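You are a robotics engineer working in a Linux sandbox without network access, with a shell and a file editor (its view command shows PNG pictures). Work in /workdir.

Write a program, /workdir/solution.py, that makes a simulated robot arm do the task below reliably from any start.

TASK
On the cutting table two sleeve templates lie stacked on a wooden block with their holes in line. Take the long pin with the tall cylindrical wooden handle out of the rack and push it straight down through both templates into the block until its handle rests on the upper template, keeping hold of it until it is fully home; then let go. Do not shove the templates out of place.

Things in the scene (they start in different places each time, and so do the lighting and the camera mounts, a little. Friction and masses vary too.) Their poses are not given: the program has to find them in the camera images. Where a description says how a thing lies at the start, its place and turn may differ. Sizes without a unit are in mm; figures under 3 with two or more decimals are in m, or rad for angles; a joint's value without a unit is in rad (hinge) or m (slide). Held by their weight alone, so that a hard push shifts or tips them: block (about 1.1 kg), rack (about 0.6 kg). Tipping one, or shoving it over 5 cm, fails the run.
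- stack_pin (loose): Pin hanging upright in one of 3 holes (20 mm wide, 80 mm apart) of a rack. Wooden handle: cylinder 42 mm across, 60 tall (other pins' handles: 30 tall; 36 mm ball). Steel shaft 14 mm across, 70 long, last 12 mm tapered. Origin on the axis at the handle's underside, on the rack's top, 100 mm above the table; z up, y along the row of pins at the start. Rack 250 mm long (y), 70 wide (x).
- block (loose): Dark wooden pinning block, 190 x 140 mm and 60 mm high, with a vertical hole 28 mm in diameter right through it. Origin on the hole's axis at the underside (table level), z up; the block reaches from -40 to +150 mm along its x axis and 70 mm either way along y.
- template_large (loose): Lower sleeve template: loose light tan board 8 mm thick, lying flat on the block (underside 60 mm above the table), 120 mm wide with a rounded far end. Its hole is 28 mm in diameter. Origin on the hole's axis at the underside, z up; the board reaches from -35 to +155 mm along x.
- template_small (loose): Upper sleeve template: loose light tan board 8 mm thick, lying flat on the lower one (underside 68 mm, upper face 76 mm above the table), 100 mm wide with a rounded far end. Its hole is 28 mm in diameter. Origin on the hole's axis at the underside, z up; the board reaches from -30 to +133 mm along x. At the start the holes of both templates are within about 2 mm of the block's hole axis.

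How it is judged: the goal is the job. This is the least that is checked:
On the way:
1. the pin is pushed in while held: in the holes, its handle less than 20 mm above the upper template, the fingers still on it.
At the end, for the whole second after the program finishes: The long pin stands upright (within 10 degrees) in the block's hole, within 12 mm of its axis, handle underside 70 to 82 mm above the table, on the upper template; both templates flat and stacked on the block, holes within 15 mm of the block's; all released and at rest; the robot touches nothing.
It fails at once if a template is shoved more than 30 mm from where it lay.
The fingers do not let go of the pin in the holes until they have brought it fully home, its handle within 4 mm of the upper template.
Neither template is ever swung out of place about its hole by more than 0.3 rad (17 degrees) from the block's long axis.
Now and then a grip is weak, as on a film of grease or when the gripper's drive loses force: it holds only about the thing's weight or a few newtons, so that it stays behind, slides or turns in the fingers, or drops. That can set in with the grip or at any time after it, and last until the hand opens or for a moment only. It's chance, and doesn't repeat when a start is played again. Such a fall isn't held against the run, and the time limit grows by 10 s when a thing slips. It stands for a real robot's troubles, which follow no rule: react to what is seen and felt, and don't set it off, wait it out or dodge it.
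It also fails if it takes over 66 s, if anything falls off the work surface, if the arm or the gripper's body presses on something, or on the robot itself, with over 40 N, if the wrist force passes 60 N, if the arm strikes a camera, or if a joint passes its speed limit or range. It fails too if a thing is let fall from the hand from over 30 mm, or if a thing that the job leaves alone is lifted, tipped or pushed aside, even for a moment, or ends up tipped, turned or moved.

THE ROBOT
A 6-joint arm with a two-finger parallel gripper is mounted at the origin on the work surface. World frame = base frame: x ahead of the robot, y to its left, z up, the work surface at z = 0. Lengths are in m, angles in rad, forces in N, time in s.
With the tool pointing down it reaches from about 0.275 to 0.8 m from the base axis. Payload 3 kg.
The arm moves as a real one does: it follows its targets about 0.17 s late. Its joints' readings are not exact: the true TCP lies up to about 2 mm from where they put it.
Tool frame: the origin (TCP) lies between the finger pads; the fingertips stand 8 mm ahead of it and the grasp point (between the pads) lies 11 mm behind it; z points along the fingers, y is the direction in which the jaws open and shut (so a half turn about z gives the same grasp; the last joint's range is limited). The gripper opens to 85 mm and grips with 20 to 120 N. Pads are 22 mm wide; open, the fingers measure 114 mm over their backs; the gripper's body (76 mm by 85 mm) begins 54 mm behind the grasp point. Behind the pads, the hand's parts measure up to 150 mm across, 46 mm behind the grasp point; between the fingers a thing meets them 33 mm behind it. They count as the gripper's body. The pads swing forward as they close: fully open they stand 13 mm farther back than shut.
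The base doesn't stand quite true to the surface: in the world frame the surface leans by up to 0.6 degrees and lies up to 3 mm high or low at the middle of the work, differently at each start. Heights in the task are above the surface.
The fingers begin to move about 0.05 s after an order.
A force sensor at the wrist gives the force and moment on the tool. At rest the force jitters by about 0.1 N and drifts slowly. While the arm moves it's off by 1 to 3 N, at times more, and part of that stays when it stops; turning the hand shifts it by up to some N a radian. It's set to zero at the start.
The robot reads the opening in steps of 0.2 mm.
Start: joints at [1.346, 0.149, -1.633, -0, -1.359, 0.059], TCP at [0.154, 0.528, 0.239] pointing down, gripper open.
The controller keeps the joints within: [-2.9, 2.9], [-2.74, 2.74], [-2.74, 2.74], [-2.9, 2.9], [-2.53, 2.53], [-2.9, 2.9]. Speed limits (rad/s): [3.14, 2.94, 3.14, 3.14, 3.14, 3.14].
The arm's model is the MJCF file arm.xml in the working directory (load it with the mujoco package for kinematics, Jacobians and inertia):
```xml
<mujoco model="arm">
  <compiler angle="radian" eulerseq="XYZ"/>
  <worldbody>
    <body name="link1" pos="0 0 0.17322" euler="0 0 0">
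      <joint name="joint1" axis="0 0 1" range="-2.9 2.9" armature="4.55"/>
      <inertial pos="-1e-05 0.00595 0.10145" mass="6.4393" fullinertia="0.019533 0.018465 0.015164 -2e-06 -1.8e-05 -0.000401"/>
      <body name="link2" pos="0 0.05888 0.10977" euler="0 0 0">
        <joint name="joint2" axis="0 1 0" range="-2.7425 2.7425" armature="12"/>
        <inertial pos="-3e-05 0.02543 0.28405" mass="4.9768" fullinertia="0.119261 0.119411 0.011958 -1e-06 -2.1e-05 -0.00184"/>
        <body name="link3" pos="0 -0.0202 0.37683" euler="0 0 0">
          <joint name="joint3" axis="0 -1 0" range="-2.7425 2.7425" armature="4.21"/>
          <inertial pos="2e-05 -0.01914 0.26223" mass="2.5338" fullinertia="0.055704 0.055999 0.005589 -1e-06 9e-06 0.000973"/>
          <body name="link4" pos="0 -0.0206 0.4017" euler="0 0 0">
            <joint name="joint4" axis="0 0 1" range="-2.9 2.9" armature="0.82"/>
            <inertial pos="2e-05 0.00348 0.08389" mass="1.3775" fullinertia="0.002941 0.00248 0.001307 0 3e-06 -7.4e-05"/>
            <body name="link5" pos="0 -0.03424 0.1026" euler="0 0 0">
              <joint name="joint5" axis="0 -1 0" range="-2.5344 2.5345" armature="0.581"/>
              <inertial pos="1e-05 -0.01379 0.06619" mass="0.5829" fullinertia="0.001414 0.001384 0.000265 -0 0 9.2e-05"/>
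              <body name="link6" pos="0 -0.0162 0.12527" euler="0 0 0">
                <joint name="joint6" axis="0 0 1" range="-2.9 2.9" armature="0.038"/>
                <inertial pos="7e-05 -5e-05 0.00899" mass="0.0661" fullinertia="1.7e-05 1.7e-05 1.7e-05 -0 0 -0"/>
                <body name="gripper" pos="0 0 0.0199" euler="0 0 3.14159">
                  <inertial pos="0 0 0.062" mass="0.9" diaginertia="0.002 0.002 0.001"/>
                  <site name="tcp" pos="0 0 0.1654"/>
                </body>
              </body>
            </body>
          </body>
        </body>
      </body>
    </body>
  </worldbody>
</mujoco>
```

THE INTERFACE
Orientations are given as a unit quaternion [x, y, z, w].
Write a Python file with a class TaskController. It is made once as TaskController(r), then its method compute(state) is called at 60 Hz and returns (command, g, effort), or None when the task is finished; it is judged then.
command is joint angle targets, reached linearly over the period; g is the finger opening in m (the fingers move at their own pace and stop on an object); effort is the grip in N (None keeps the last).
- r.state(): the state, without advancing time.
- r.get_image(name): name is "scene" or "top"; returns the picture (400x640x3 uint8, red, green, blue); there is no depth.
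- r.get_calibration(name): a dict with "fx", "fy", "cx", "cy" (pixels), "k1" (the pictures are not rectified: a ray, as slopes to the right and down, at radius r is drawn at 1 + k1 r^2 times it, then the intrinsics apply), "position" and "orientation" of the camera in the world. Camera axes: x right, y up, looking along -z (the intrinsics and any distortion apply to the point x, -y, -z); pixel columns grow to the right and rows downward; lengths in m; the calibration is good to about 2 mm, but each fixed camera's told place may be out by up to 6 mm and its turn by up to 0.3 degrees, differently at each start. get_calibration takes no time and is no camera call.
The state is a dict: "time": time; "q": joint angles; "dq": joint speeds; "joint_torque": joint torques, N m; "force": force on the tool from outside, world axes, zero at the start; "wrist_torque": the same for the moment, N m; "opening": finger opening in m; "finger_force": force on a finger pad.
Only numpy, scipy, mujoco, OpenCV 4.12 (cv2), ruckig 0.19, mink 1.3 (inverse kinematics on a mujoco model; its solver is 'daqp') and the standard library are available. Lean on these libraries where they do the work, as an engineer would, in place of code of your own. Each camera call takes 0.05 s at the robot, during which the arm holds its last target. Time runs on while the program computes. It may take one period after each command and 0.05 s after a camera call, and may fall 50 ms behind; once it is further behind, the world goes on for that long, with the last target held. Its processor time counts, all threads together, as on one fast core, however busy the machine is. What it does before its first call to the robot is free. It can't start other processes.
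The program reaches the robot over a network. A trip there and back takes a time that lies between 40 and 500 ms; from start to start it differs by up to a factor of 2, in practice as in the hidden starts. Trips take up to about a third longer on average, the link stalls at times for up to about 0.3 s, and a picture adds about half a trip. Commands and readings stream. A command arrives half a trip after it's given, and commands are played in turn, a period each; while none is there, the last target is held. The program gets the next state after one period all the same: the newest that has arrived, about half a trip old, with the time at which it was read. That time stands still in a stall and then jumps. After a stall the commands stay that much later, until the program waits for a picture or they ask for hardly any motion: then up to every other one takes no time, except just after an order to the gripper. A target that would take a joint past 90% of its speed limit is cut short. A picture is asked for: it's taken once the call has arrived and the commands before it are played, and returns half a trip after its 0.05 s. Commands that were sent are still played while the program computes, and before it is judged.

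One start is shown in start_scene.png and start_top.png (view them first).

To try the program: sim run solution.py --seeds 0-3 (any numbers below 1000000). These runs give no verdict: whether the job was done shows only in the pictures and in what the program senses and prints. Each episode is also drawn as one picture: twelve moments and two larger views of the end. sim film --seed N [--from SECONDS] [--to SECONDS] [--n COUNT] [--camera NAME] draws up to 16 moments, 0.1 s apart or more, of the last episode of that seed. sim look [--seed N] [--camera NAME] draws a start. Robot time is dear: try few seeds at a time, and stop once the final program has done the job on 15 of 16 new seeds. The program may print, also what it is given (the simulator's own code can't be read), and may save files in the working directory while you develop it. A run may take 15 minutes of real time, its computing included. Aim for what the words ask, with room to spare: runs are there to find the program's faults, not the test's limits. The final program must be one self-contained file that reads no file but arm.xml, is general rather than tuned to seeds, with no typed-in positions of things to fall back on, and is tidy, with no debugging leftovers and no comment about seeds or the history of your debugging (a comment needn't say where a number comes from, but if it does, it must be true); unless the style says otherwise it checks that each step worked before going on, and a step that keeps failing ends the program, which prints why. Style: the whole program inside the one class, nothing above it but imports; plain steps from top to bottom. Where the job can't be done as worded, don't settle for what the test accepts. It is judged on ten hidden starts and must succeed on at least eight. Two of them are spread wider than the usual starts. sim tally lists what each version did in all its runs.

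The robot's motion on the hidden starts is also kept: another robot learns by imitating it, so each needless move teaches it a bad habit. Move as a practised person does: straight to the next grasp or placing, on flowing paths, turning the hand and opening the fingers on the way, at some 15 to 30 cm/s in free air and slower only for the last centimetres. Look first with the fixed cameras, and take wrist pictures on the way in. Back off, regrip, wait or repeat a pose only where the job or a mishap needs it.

View /workdir/start_scene.png

View /workdir/start_top.png

```bash
cd /workdir; ls -la; sim --help; sim run --help; sim look --help; nproc; python -V
```

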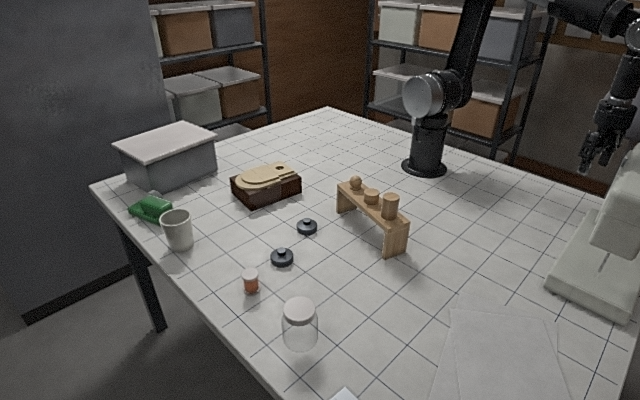

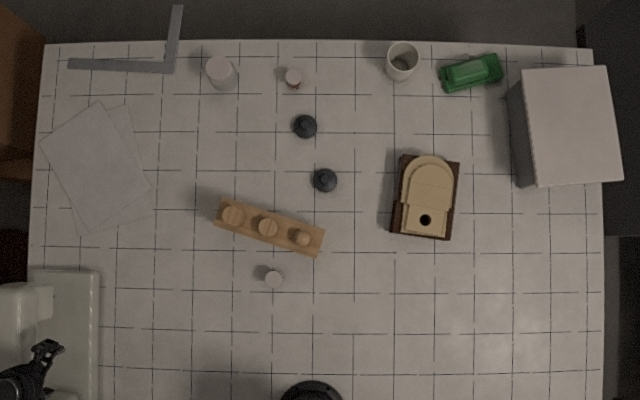

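```text
total 720
drwxr-xr-x  3 agent agent   4096 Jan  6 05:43 .
drwxr-xr-x 23 root  root    4096 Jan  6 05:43 ..
-rw-r--r--  1 agent agent   2088 Jan  1  1970 arm.xml
drwxr-xr-x  2 agent agent   4096 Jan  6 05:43 pics
-rw-r--r--  1 agent agent 402048 Jan  1  1970 start_scene.png
-rw-r--r--  1 agent agent 313626 Jan  1  1970 start_top.png
usage: sim [-h] {run,look,film,tally} ...

positional arguments:
  {run,look,film,tally}

options:
  -h, --help            show this help message and exit
usage: sim run [-h] [--seeds SEEDS] [--film] program

positional arguments:
  program

options:
  -h, --help     show this help message and exit
  --seeds SEEDS
  --film
usage: sim look [-h] [--seed SEED] [--camera CAMERA]

options:
  -h, --help       show this help message and exit
  --seed SEED
  --camera CAMERA
4
Python 3.13.15
```

```bash
cd /workdir; mkdir -p dev data; cat > dev/grab.py <<'E'
import numpy as np, cv2, pickle, time, os, glob
class TaskController:
    def __init__(s, r):
        s.r=r
        d={}
        print(r.state())
        for n in ("scene","top"):
            d[n]=(r.get_image(n), r.get_calibration(n)); print(d[n][1], r.state()['time'])
        k=len(glob.glob('/workdir/data/*.pkl'))
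        pickle.dump(d,open('/workdir/data/g%03d.pkl'%k,'wb'))
    def compute(s, st):
        return None
E
sim run dev/grab.py --seeds 0-1; ls data pics; sim look --seed 2; sim look --seed 2 --camera top; ls pics
```

```text
seed 0: ran (1.92 s)
  peaks (forces smoothed over 0.04 s; joint_speed as a share of its limit): {'wrist_N': 0.02, 'joint_speed': 0.0}
  printed:
    {'time': 0.0, 'q': array([ 1.34589794e+00,  1.49607671e-01, -1.63353816e+00,  8.02552247e-05,
           -1.35949642e+00,  5.88934282e-02]), 'dq': array([ 0.00050066, -0.00060991, -0.00139078, -0.00035871, -0.0012069 ,
           -0.00011416]), 'joint_torque': array([-3.92895511e-03, -3.47737498e+01,  2.52996736e+01, -6.99965545e-01,
           -2.53047454e-02,  5.36091110e-03]), 'force': array([0., 0., 0.]), 'wrist_torque': array([-7.25016618e-05, -1.02012154e-03,  6.17082131e-04]), 'finger_force': 0.0, 'opening': 0.08536}
    {'fx': 374.5562575857612, 'fy': 374.5562575857612, 'cx': 321.6403899709859, 'cy': 199.47502692280736, 'k1': -0.056789764685623835, 'position': array([1.15000083, 0.61665157, 0.68539335]), 'orientation': array([0.18635812, 0.42833716, 0.81610818, 0.34024311])} 0.2167
    {'fx': 491.97980370642966, 'fy': 491.97980370642966, 'cx': 314.6457439716077, 'cy': 193.86089551263208, 'k1': -0.13139080062411138, 'position': array([ 0.41952917, -0.0170116 ,  1.22437127]), 'orientation': array([-0.03382347,  0.03159766,  0.70899574, -0.70369212])} 0.5333
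seed 1: ran (2.0 s)
  peaks (forces smoothed over 0.04 s; joint_speed as a share of its limit): {'wrist_N': 0.02, 'joint_speed': 0.0}
  printed:
    {'time': 0.0, 'q': array([ 1.34590952e+00,  1.49606318e-01, -1.63354388e+00,  7.89251000e-05,
           -1.35949839e+00,  5.89015886e-02]), 'dq': array([-2.30756123e-04,  2.44151682e-04, -1.78642780e-03,  8.52673885e-05,
            2.05298221e-03,  9.39618438e-04]), 'joint_torque': array([-2.10094988e-01, -2.52150733e+01,  2.01695765e+01, -7.13381927e-01,
            6.76201739e-03,  1.25574980e-02]), 'force': array([0., 0., 0.]), 'wrist_torque': array([0.01182379, 0.00788207, 0.00445533]), 'finger_force': 0.0, 'opening': 0.08536}
    {'fx': 374.5562575857612, 'fy': 374.5562575857612, 'cx': 321.6403899709859, 'cy': 199.47502692280736, 'k1': -0.056789764685623835, 'position': array([1.15837288, 0.59713645, 0.63681109]), 'orientation': array([0.19614059, 0.4366356 , 0.80578185, 0.34870307])} 0.2417
    {'fx': 491.97980370642966, 'fy': 491.97980370642966, 'cx': 314.6457439716077, 'cy': 193.86089551263208, 'k1': -0.13139080062411138, 'position': array([4.11226696e-01, 7.39234257e-04, 1.24424740e+00]), 'orientation': array([-0.0328704 ,  0.03291362,  0.7135404 , -0.69906819])} 0.6083
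2 run
data:
g000.pkl
g001.pkl

pics:
picture: /workdir/pics/look_1.png
picture: /workdir/pics/look_2.png
look_1.png
look_2.png
```

```bash
cd /workdir; sim run dev/grab.py --seeds 2-11 | grep -E "seed|fx" | cut -c1-330; cat > dev/mont.py <<'E'
import pickle,glob,cv2,numpy as np
fs=sorted(glob.glob('data/g*.pkl'))
for n in ('top','scene'):
    ims=[pickle.load(open(f,'rb'))[n][0][...,::-1] for f in fs[:12]]
    cv2.imwrite(f'pics/m_{n}.png',np.vstack([np.hstack(ims[i:i+3]) for i in range(0,12,3)]))
E
python dev/mont.py
```

View /workdir/pics/m_top.png

View /workdir/pics/m_scene.png

```text
seed 2: ran (2.13 s)
    {'fx': 374.5562575857612, 'fy': 374.5562575857612, 'cx': 321.6403899709859, 'cy': 199.47502692280736, 'k1': -0.056789764685623835, 'position': array([1.1674136, 0.6233757, 0.6691233]), 'orientation': array([0.17785746, 0.43837293, 0.80941844, 0.34790471])} 0.275
    {'fx': 491.97980370642966, 'fy': 491.97980370642966, 'cx': 314.6457439716077, 'cy': 193.86089551263208, 'k1': -0.13139080062411138, 'position': array([0.4099911 , 0.00785944, 1.24964861]), 'orientation': array([ 0.02825464, -0.04146617, -0.70159053,  0.71081148])} 0.7167
seed 3: ran (1.9 s)
    {'fx': 374.5562575857612, 'fy': 374.5562575857612, 'cx': 321.6403899709859, 'cy': 199.47502692280736, 'k1': -0.056789764685623835, 'position': array([1.16177069, 0.60924759, 0.67226113]), 'orientation': array([0.17897033, 0.43282609, 0.81157589, 0.34925031])} 0.2083
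    {'fx': 491.97980370642966, 'fy': 491.97980370642966, 'cx': 314.6457439716077, 'cy': 193.86089551263208, 'k1': -0.13139080062411138, 'position': array([ 0.41389075, -0.00305755,  1.24570222]), 'orientation': array([ 0.03166442, -0.02312892, -0.69837289,  0.71465917])} 0.5167
seed 4: ran (2.23 s)
    {'fx': 374.5562575857612, 'fy': 374.5562575857612, 'cx': 321.6403899709859, 'cy': 199.47502692280736, 'k1': -0.056789764685623835, 'position': array([1.16899402, 0.63733987, 0.66454127]), 'orientation': array([0.19236908, 0.44421458, 0.80122833, 0.3517111 ])} 0.3
    {'fx': 491.97980370642966, 'fy': 491.97980370642966, 'cx': 314.6457439716077, 'cy': 193.86089551263208, 'k1': -0.13139080062411138, 'position': array([ 0.41079682, -0.01007058,  1.24817858]), 'orientation': array([ 0.04125912, -0.03008132, -0.70178505,  0.7105565 ])} 0.7833
seed 5: ran (1.96 s)
    {'fx': 374.5562575857612, 'fy': 374.5562575857612, 'cx': 321.6403899709859, 'cy': 199.47502692280736, 'k1': -0.056789764685623835, 'position': array([1.15644216, 0.60178745, 0.67098006]), 'orientation': array([0.18958561, 0.43387779, 0.81751485, 0.32783659])} 0.2333
    {'fx': 491.97980370642966, 'fy': 491.97980370642966, 'cx': 314.6457439716077, 'cy': 193.86089551263208, 'k1': -0.13139080062411138, 'position': array([4.12920236e-01, 7.08427405e-04, 1.23242917e+00]), 'orientation': array([-0.02747217,  0.03402606,  0.71196856, -0.70084825])} 0.5667
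seed 6: ran (1.88 s)
    {'fx': 374.5562575857612, 'fy': 374.5562575857612, 'cx': 321.6403899709859, 'cy': 199.47502692280736, 'k1': -0.056789764685623835, 'position': array([1.1566154 , 0.61175839, 0.67132496]), 'orientation': array([0.1887988 , 0.43112811, 0.81171204, 0.34584263])} 0.2083
    {'fx': 491.97980370642966, 'fy': 491.97980370642966, 'cx': 314.6457439716077, 'cy': 193.86089551263208, 'k1': -0.13139080062411138, 'position': array([ 0.4483839 , -0.01680177,  1.23845332]), 'orientation': array([ 0.02502886, -0.02385635, -0.70298641,  0.71036226])} 0.5
seed 7: ran (2.1 s)
    {'fx': 374.5562575857612, 'fy': 374.5562575857612, 'cx': 321.6403899709859, 'cy': 199.47502692280736, 'k1': -0.056789764685623835, 'position': array([1.13917251, 0.59975472, 0.65072327]), 'orientation': array([0.1791114 , 0.44052854, 0.8073854 , 0.34925997])} 0.2917
    {'fx': 491.97980370642966, 'fy': 491.97980370642966, 'cx': 314.6457439716077, 'cy': 193.86089551263208, 'k1': -0.13139080062411138, 'position': array([ 0.39427147, -0.018759  ,  1.22696371]), 'orientation': array([ 0.04759395, -0.03085851, -0.69611319,  0.71568778])} 0.6667
seed 8: ran (2.05 s)
    {'fx': 374.5562575857612, 'fy': 374.5562575857612, 'cx': 321.6403899709859, 'cy': 199.47502692280736, 'k1': -0.056789764685623835, 'position': array([1.18408567, 0.61951232, 0.63753237]), 'orientation': array([0.19357358, 0.45724763, 0.79368166, 0.35145883])} 0.2833
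    {'fx': 491.97980370642966, 'fy': 491.97980370642966, 'cx': 314.6457439716077, 'cy': 193.86089551263208, 'k1': -0.13139080062411138, 'position': array([0.43655441, 0.00954306, 1.23985962]), 'orientation': array([ 0.0153299 , -0.03517115, -0.69776646,  0.71529711])} 0.65
seed 9: ran (2.27 s)
    {'fx': 374.5562575857612, 'fy': 374.5562575857612, 'cx': 321.6403899709859, 'cy': 199.47502692280736, 'k1': -0.056789764685623835, 'position': array([1.16177764, 0.62979983, 0.64476757]), 'orientation': array([0.18914034, 0.44713527, 0.80747257, 0.3350881 ])} 0.35
    {'fx': 491.97980370642966, 'fy': 491.97980370642966, 'cx': 314.6457439716077, 'cy': 193.86089551263208, 'k1': -0.13139080062411138, 'position': array([0.42056524, 0.0041356 , 1.24740975]), 'orientation': array([-0.0312126 ,  0.0362497 ,  0.71569463, -0.69677322])} 0.8083
seed 10: ran (1.88 s)
    {'fx': 374.5562575857612, 'fy': 374.5562575857612, 'cx': 321.6403899709859, 'cy': 199.47502692280736, 'k1': -0.056789764685623835, 'position': array([1.15790186, 0.62292412, 0.66325666]), 'orientation': array([0.18286968, 0.43060298, 0.81703668, 0.33703237])} 0.2083
    {'fx': 491.97980370642966, 'fy': 491.97980370642966, 'cx': 314.6457439716077, 'cy': 193.86089551263208, 'k1': -0.13139080062411138, 'position': array([ 0.4472103, -0.0122275,  1.2539471]), 'orientation': array([ 0.01556151, -0.01735698, -0.69758365,  0.71612403])} 0.5
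seed 11: ran (1.91 s)
    {'fx': 374.5562575857612, 'fy': 374.5562575857612, 'cx': 321.6403899709859, 'cy': 199.47502692280736, 'k1': -0.056789764685623835, 'position': array([1.14203759, 0.63904886, 0.6620507 ]), 'orientation': array([0.18222767, 0.44019887, 0.81153209, 0.33828051])} 0.2083
    {'fx': 491.97980370642966, 'fy': 491.97980370642966, 'cx': 314.6457439716077, 'cy': 193.86089551263208, 'k1': -0.13139080062411138, 'position': array([ 0.4039104 , -0.00366111,  1.25024661]), 'orientation': array([-0.03856762,  0.03118282,  0.7085289 , -0.70393676])} 0.5083
```

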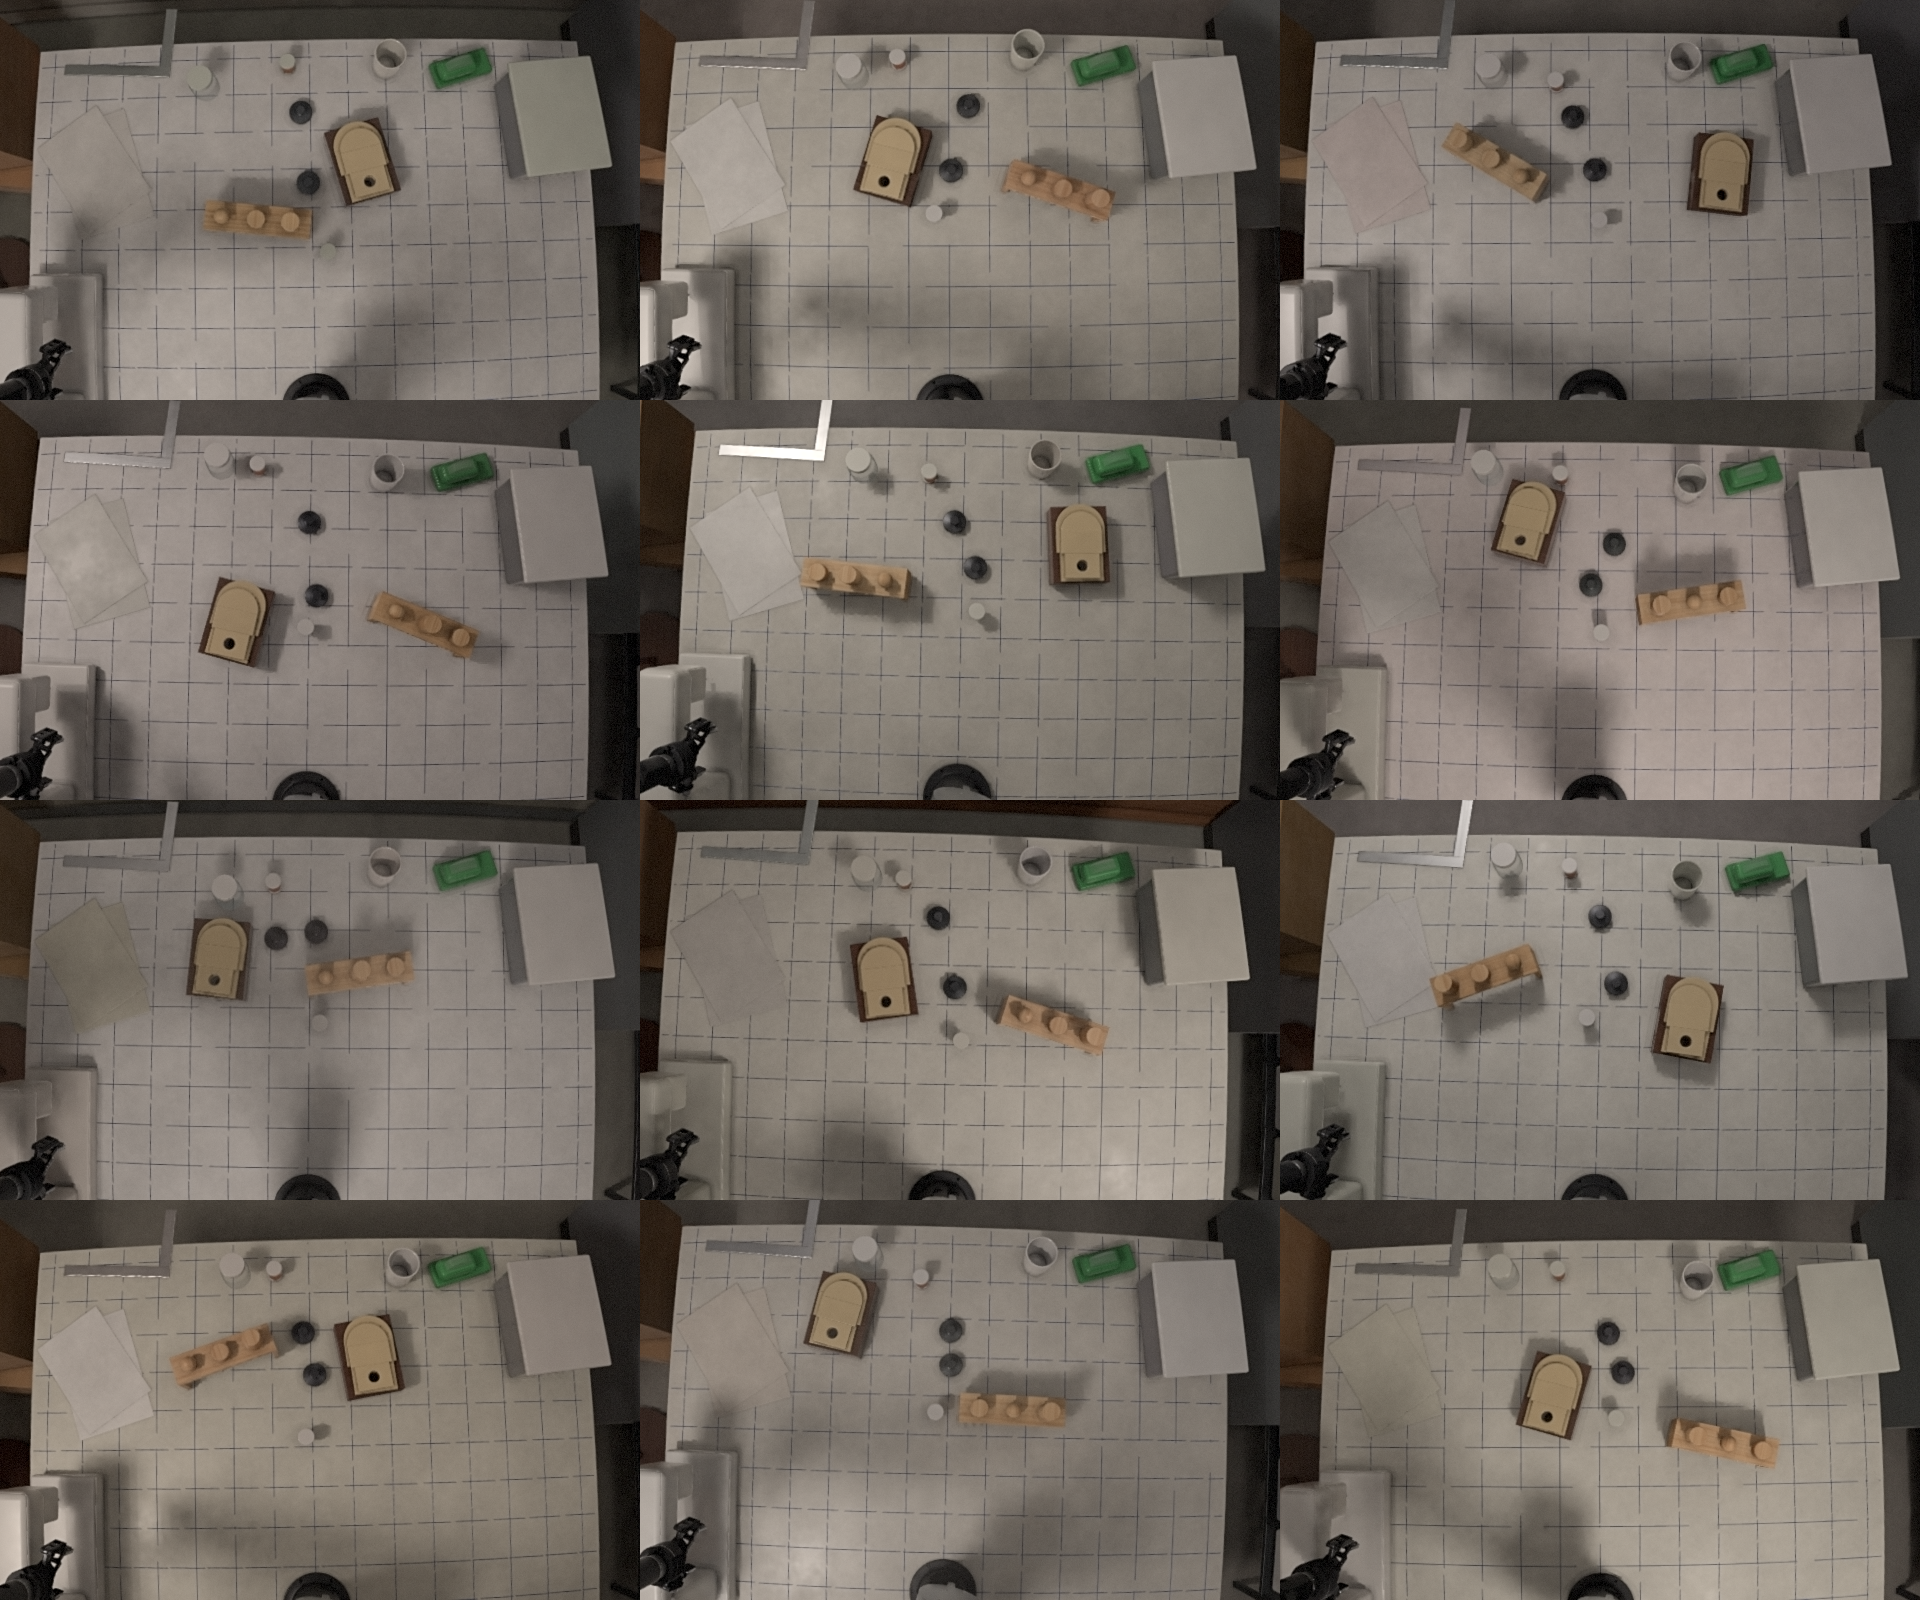

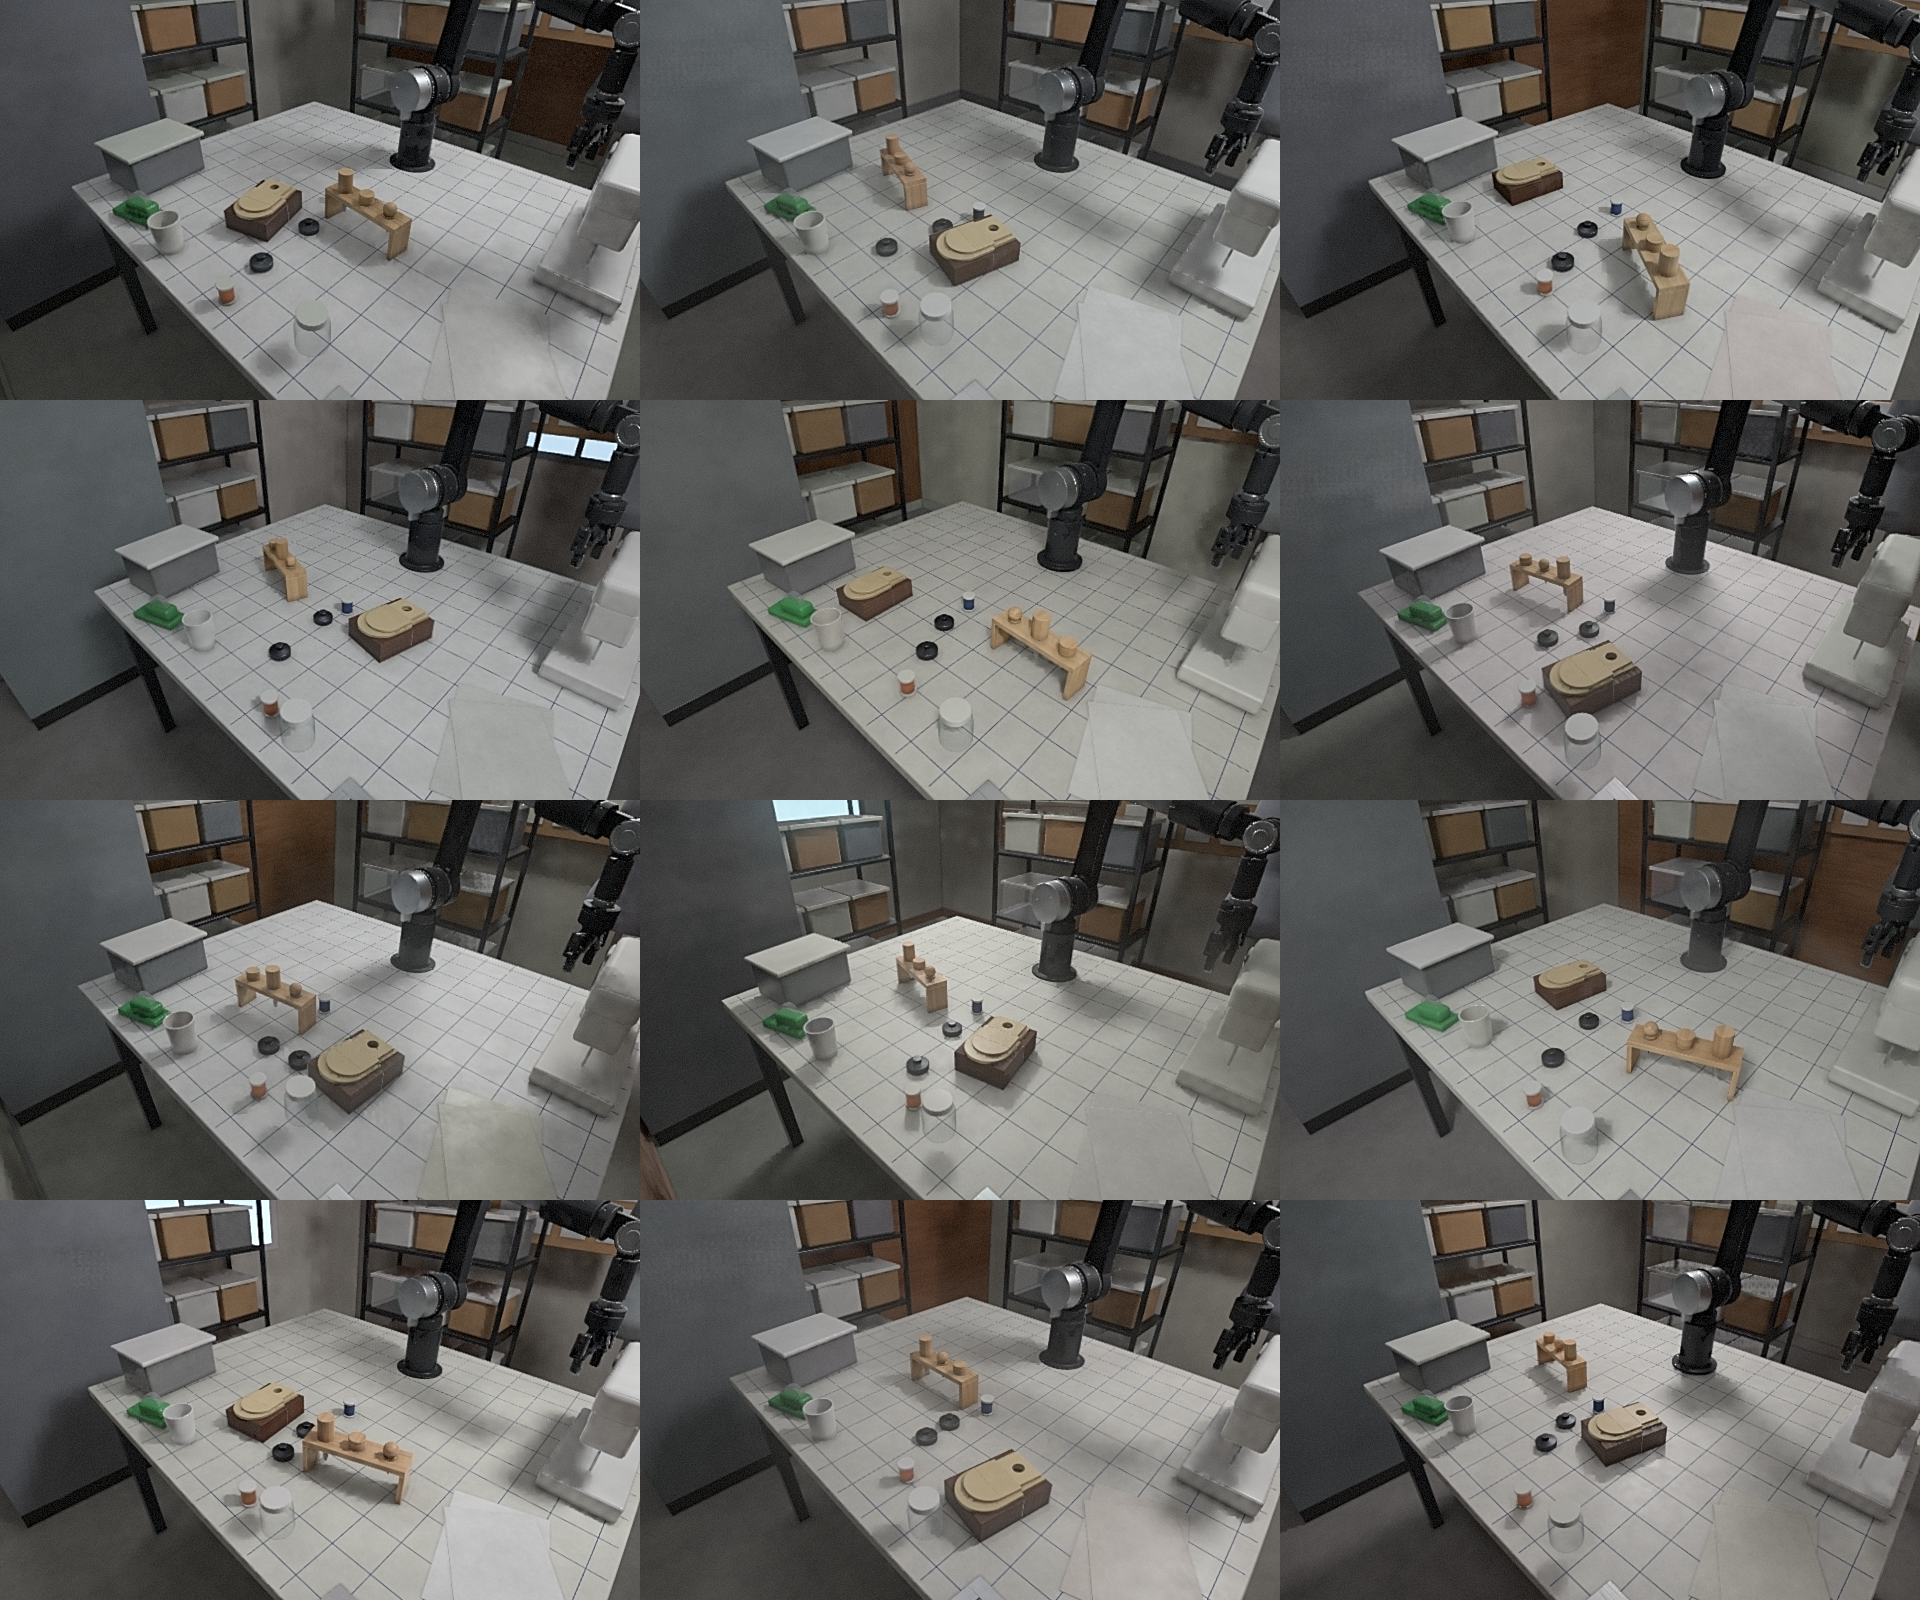

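```bash
cd /workdir; cat > dev/zoom.py <<'E'
import pickle,glob,cv2,numpy as np
C={0:((258,218),(362,165),(368,210),(264,208)),3:((425,225),(237,222),(285,170),(390,228)),6:((360,172),(220,158),(275,198),(355,268)),11:((443,243),(273,195),(282,160),(343,232))}
rows=[]
for k,c in C.items():
    d=pickle.load(open('data/g%03d.pkl'%k,'rb'))
    row=[]
    for n,(u,v) in zip(('top','top','scene','scene'),c):
        im=d[n][0][v-50:v+50,u-62:u+62,::-1]
        row.append(cv2.resize(im,None,fx=4,fy=4,interpolation=cv2.INTER_CUBIC))
    rows.append(np.hstack(row))
cv2.imwrite('pics/z.png',np.vstack(rows))
E
python dev/zoom.py
```

View /workdir/pics/z.png

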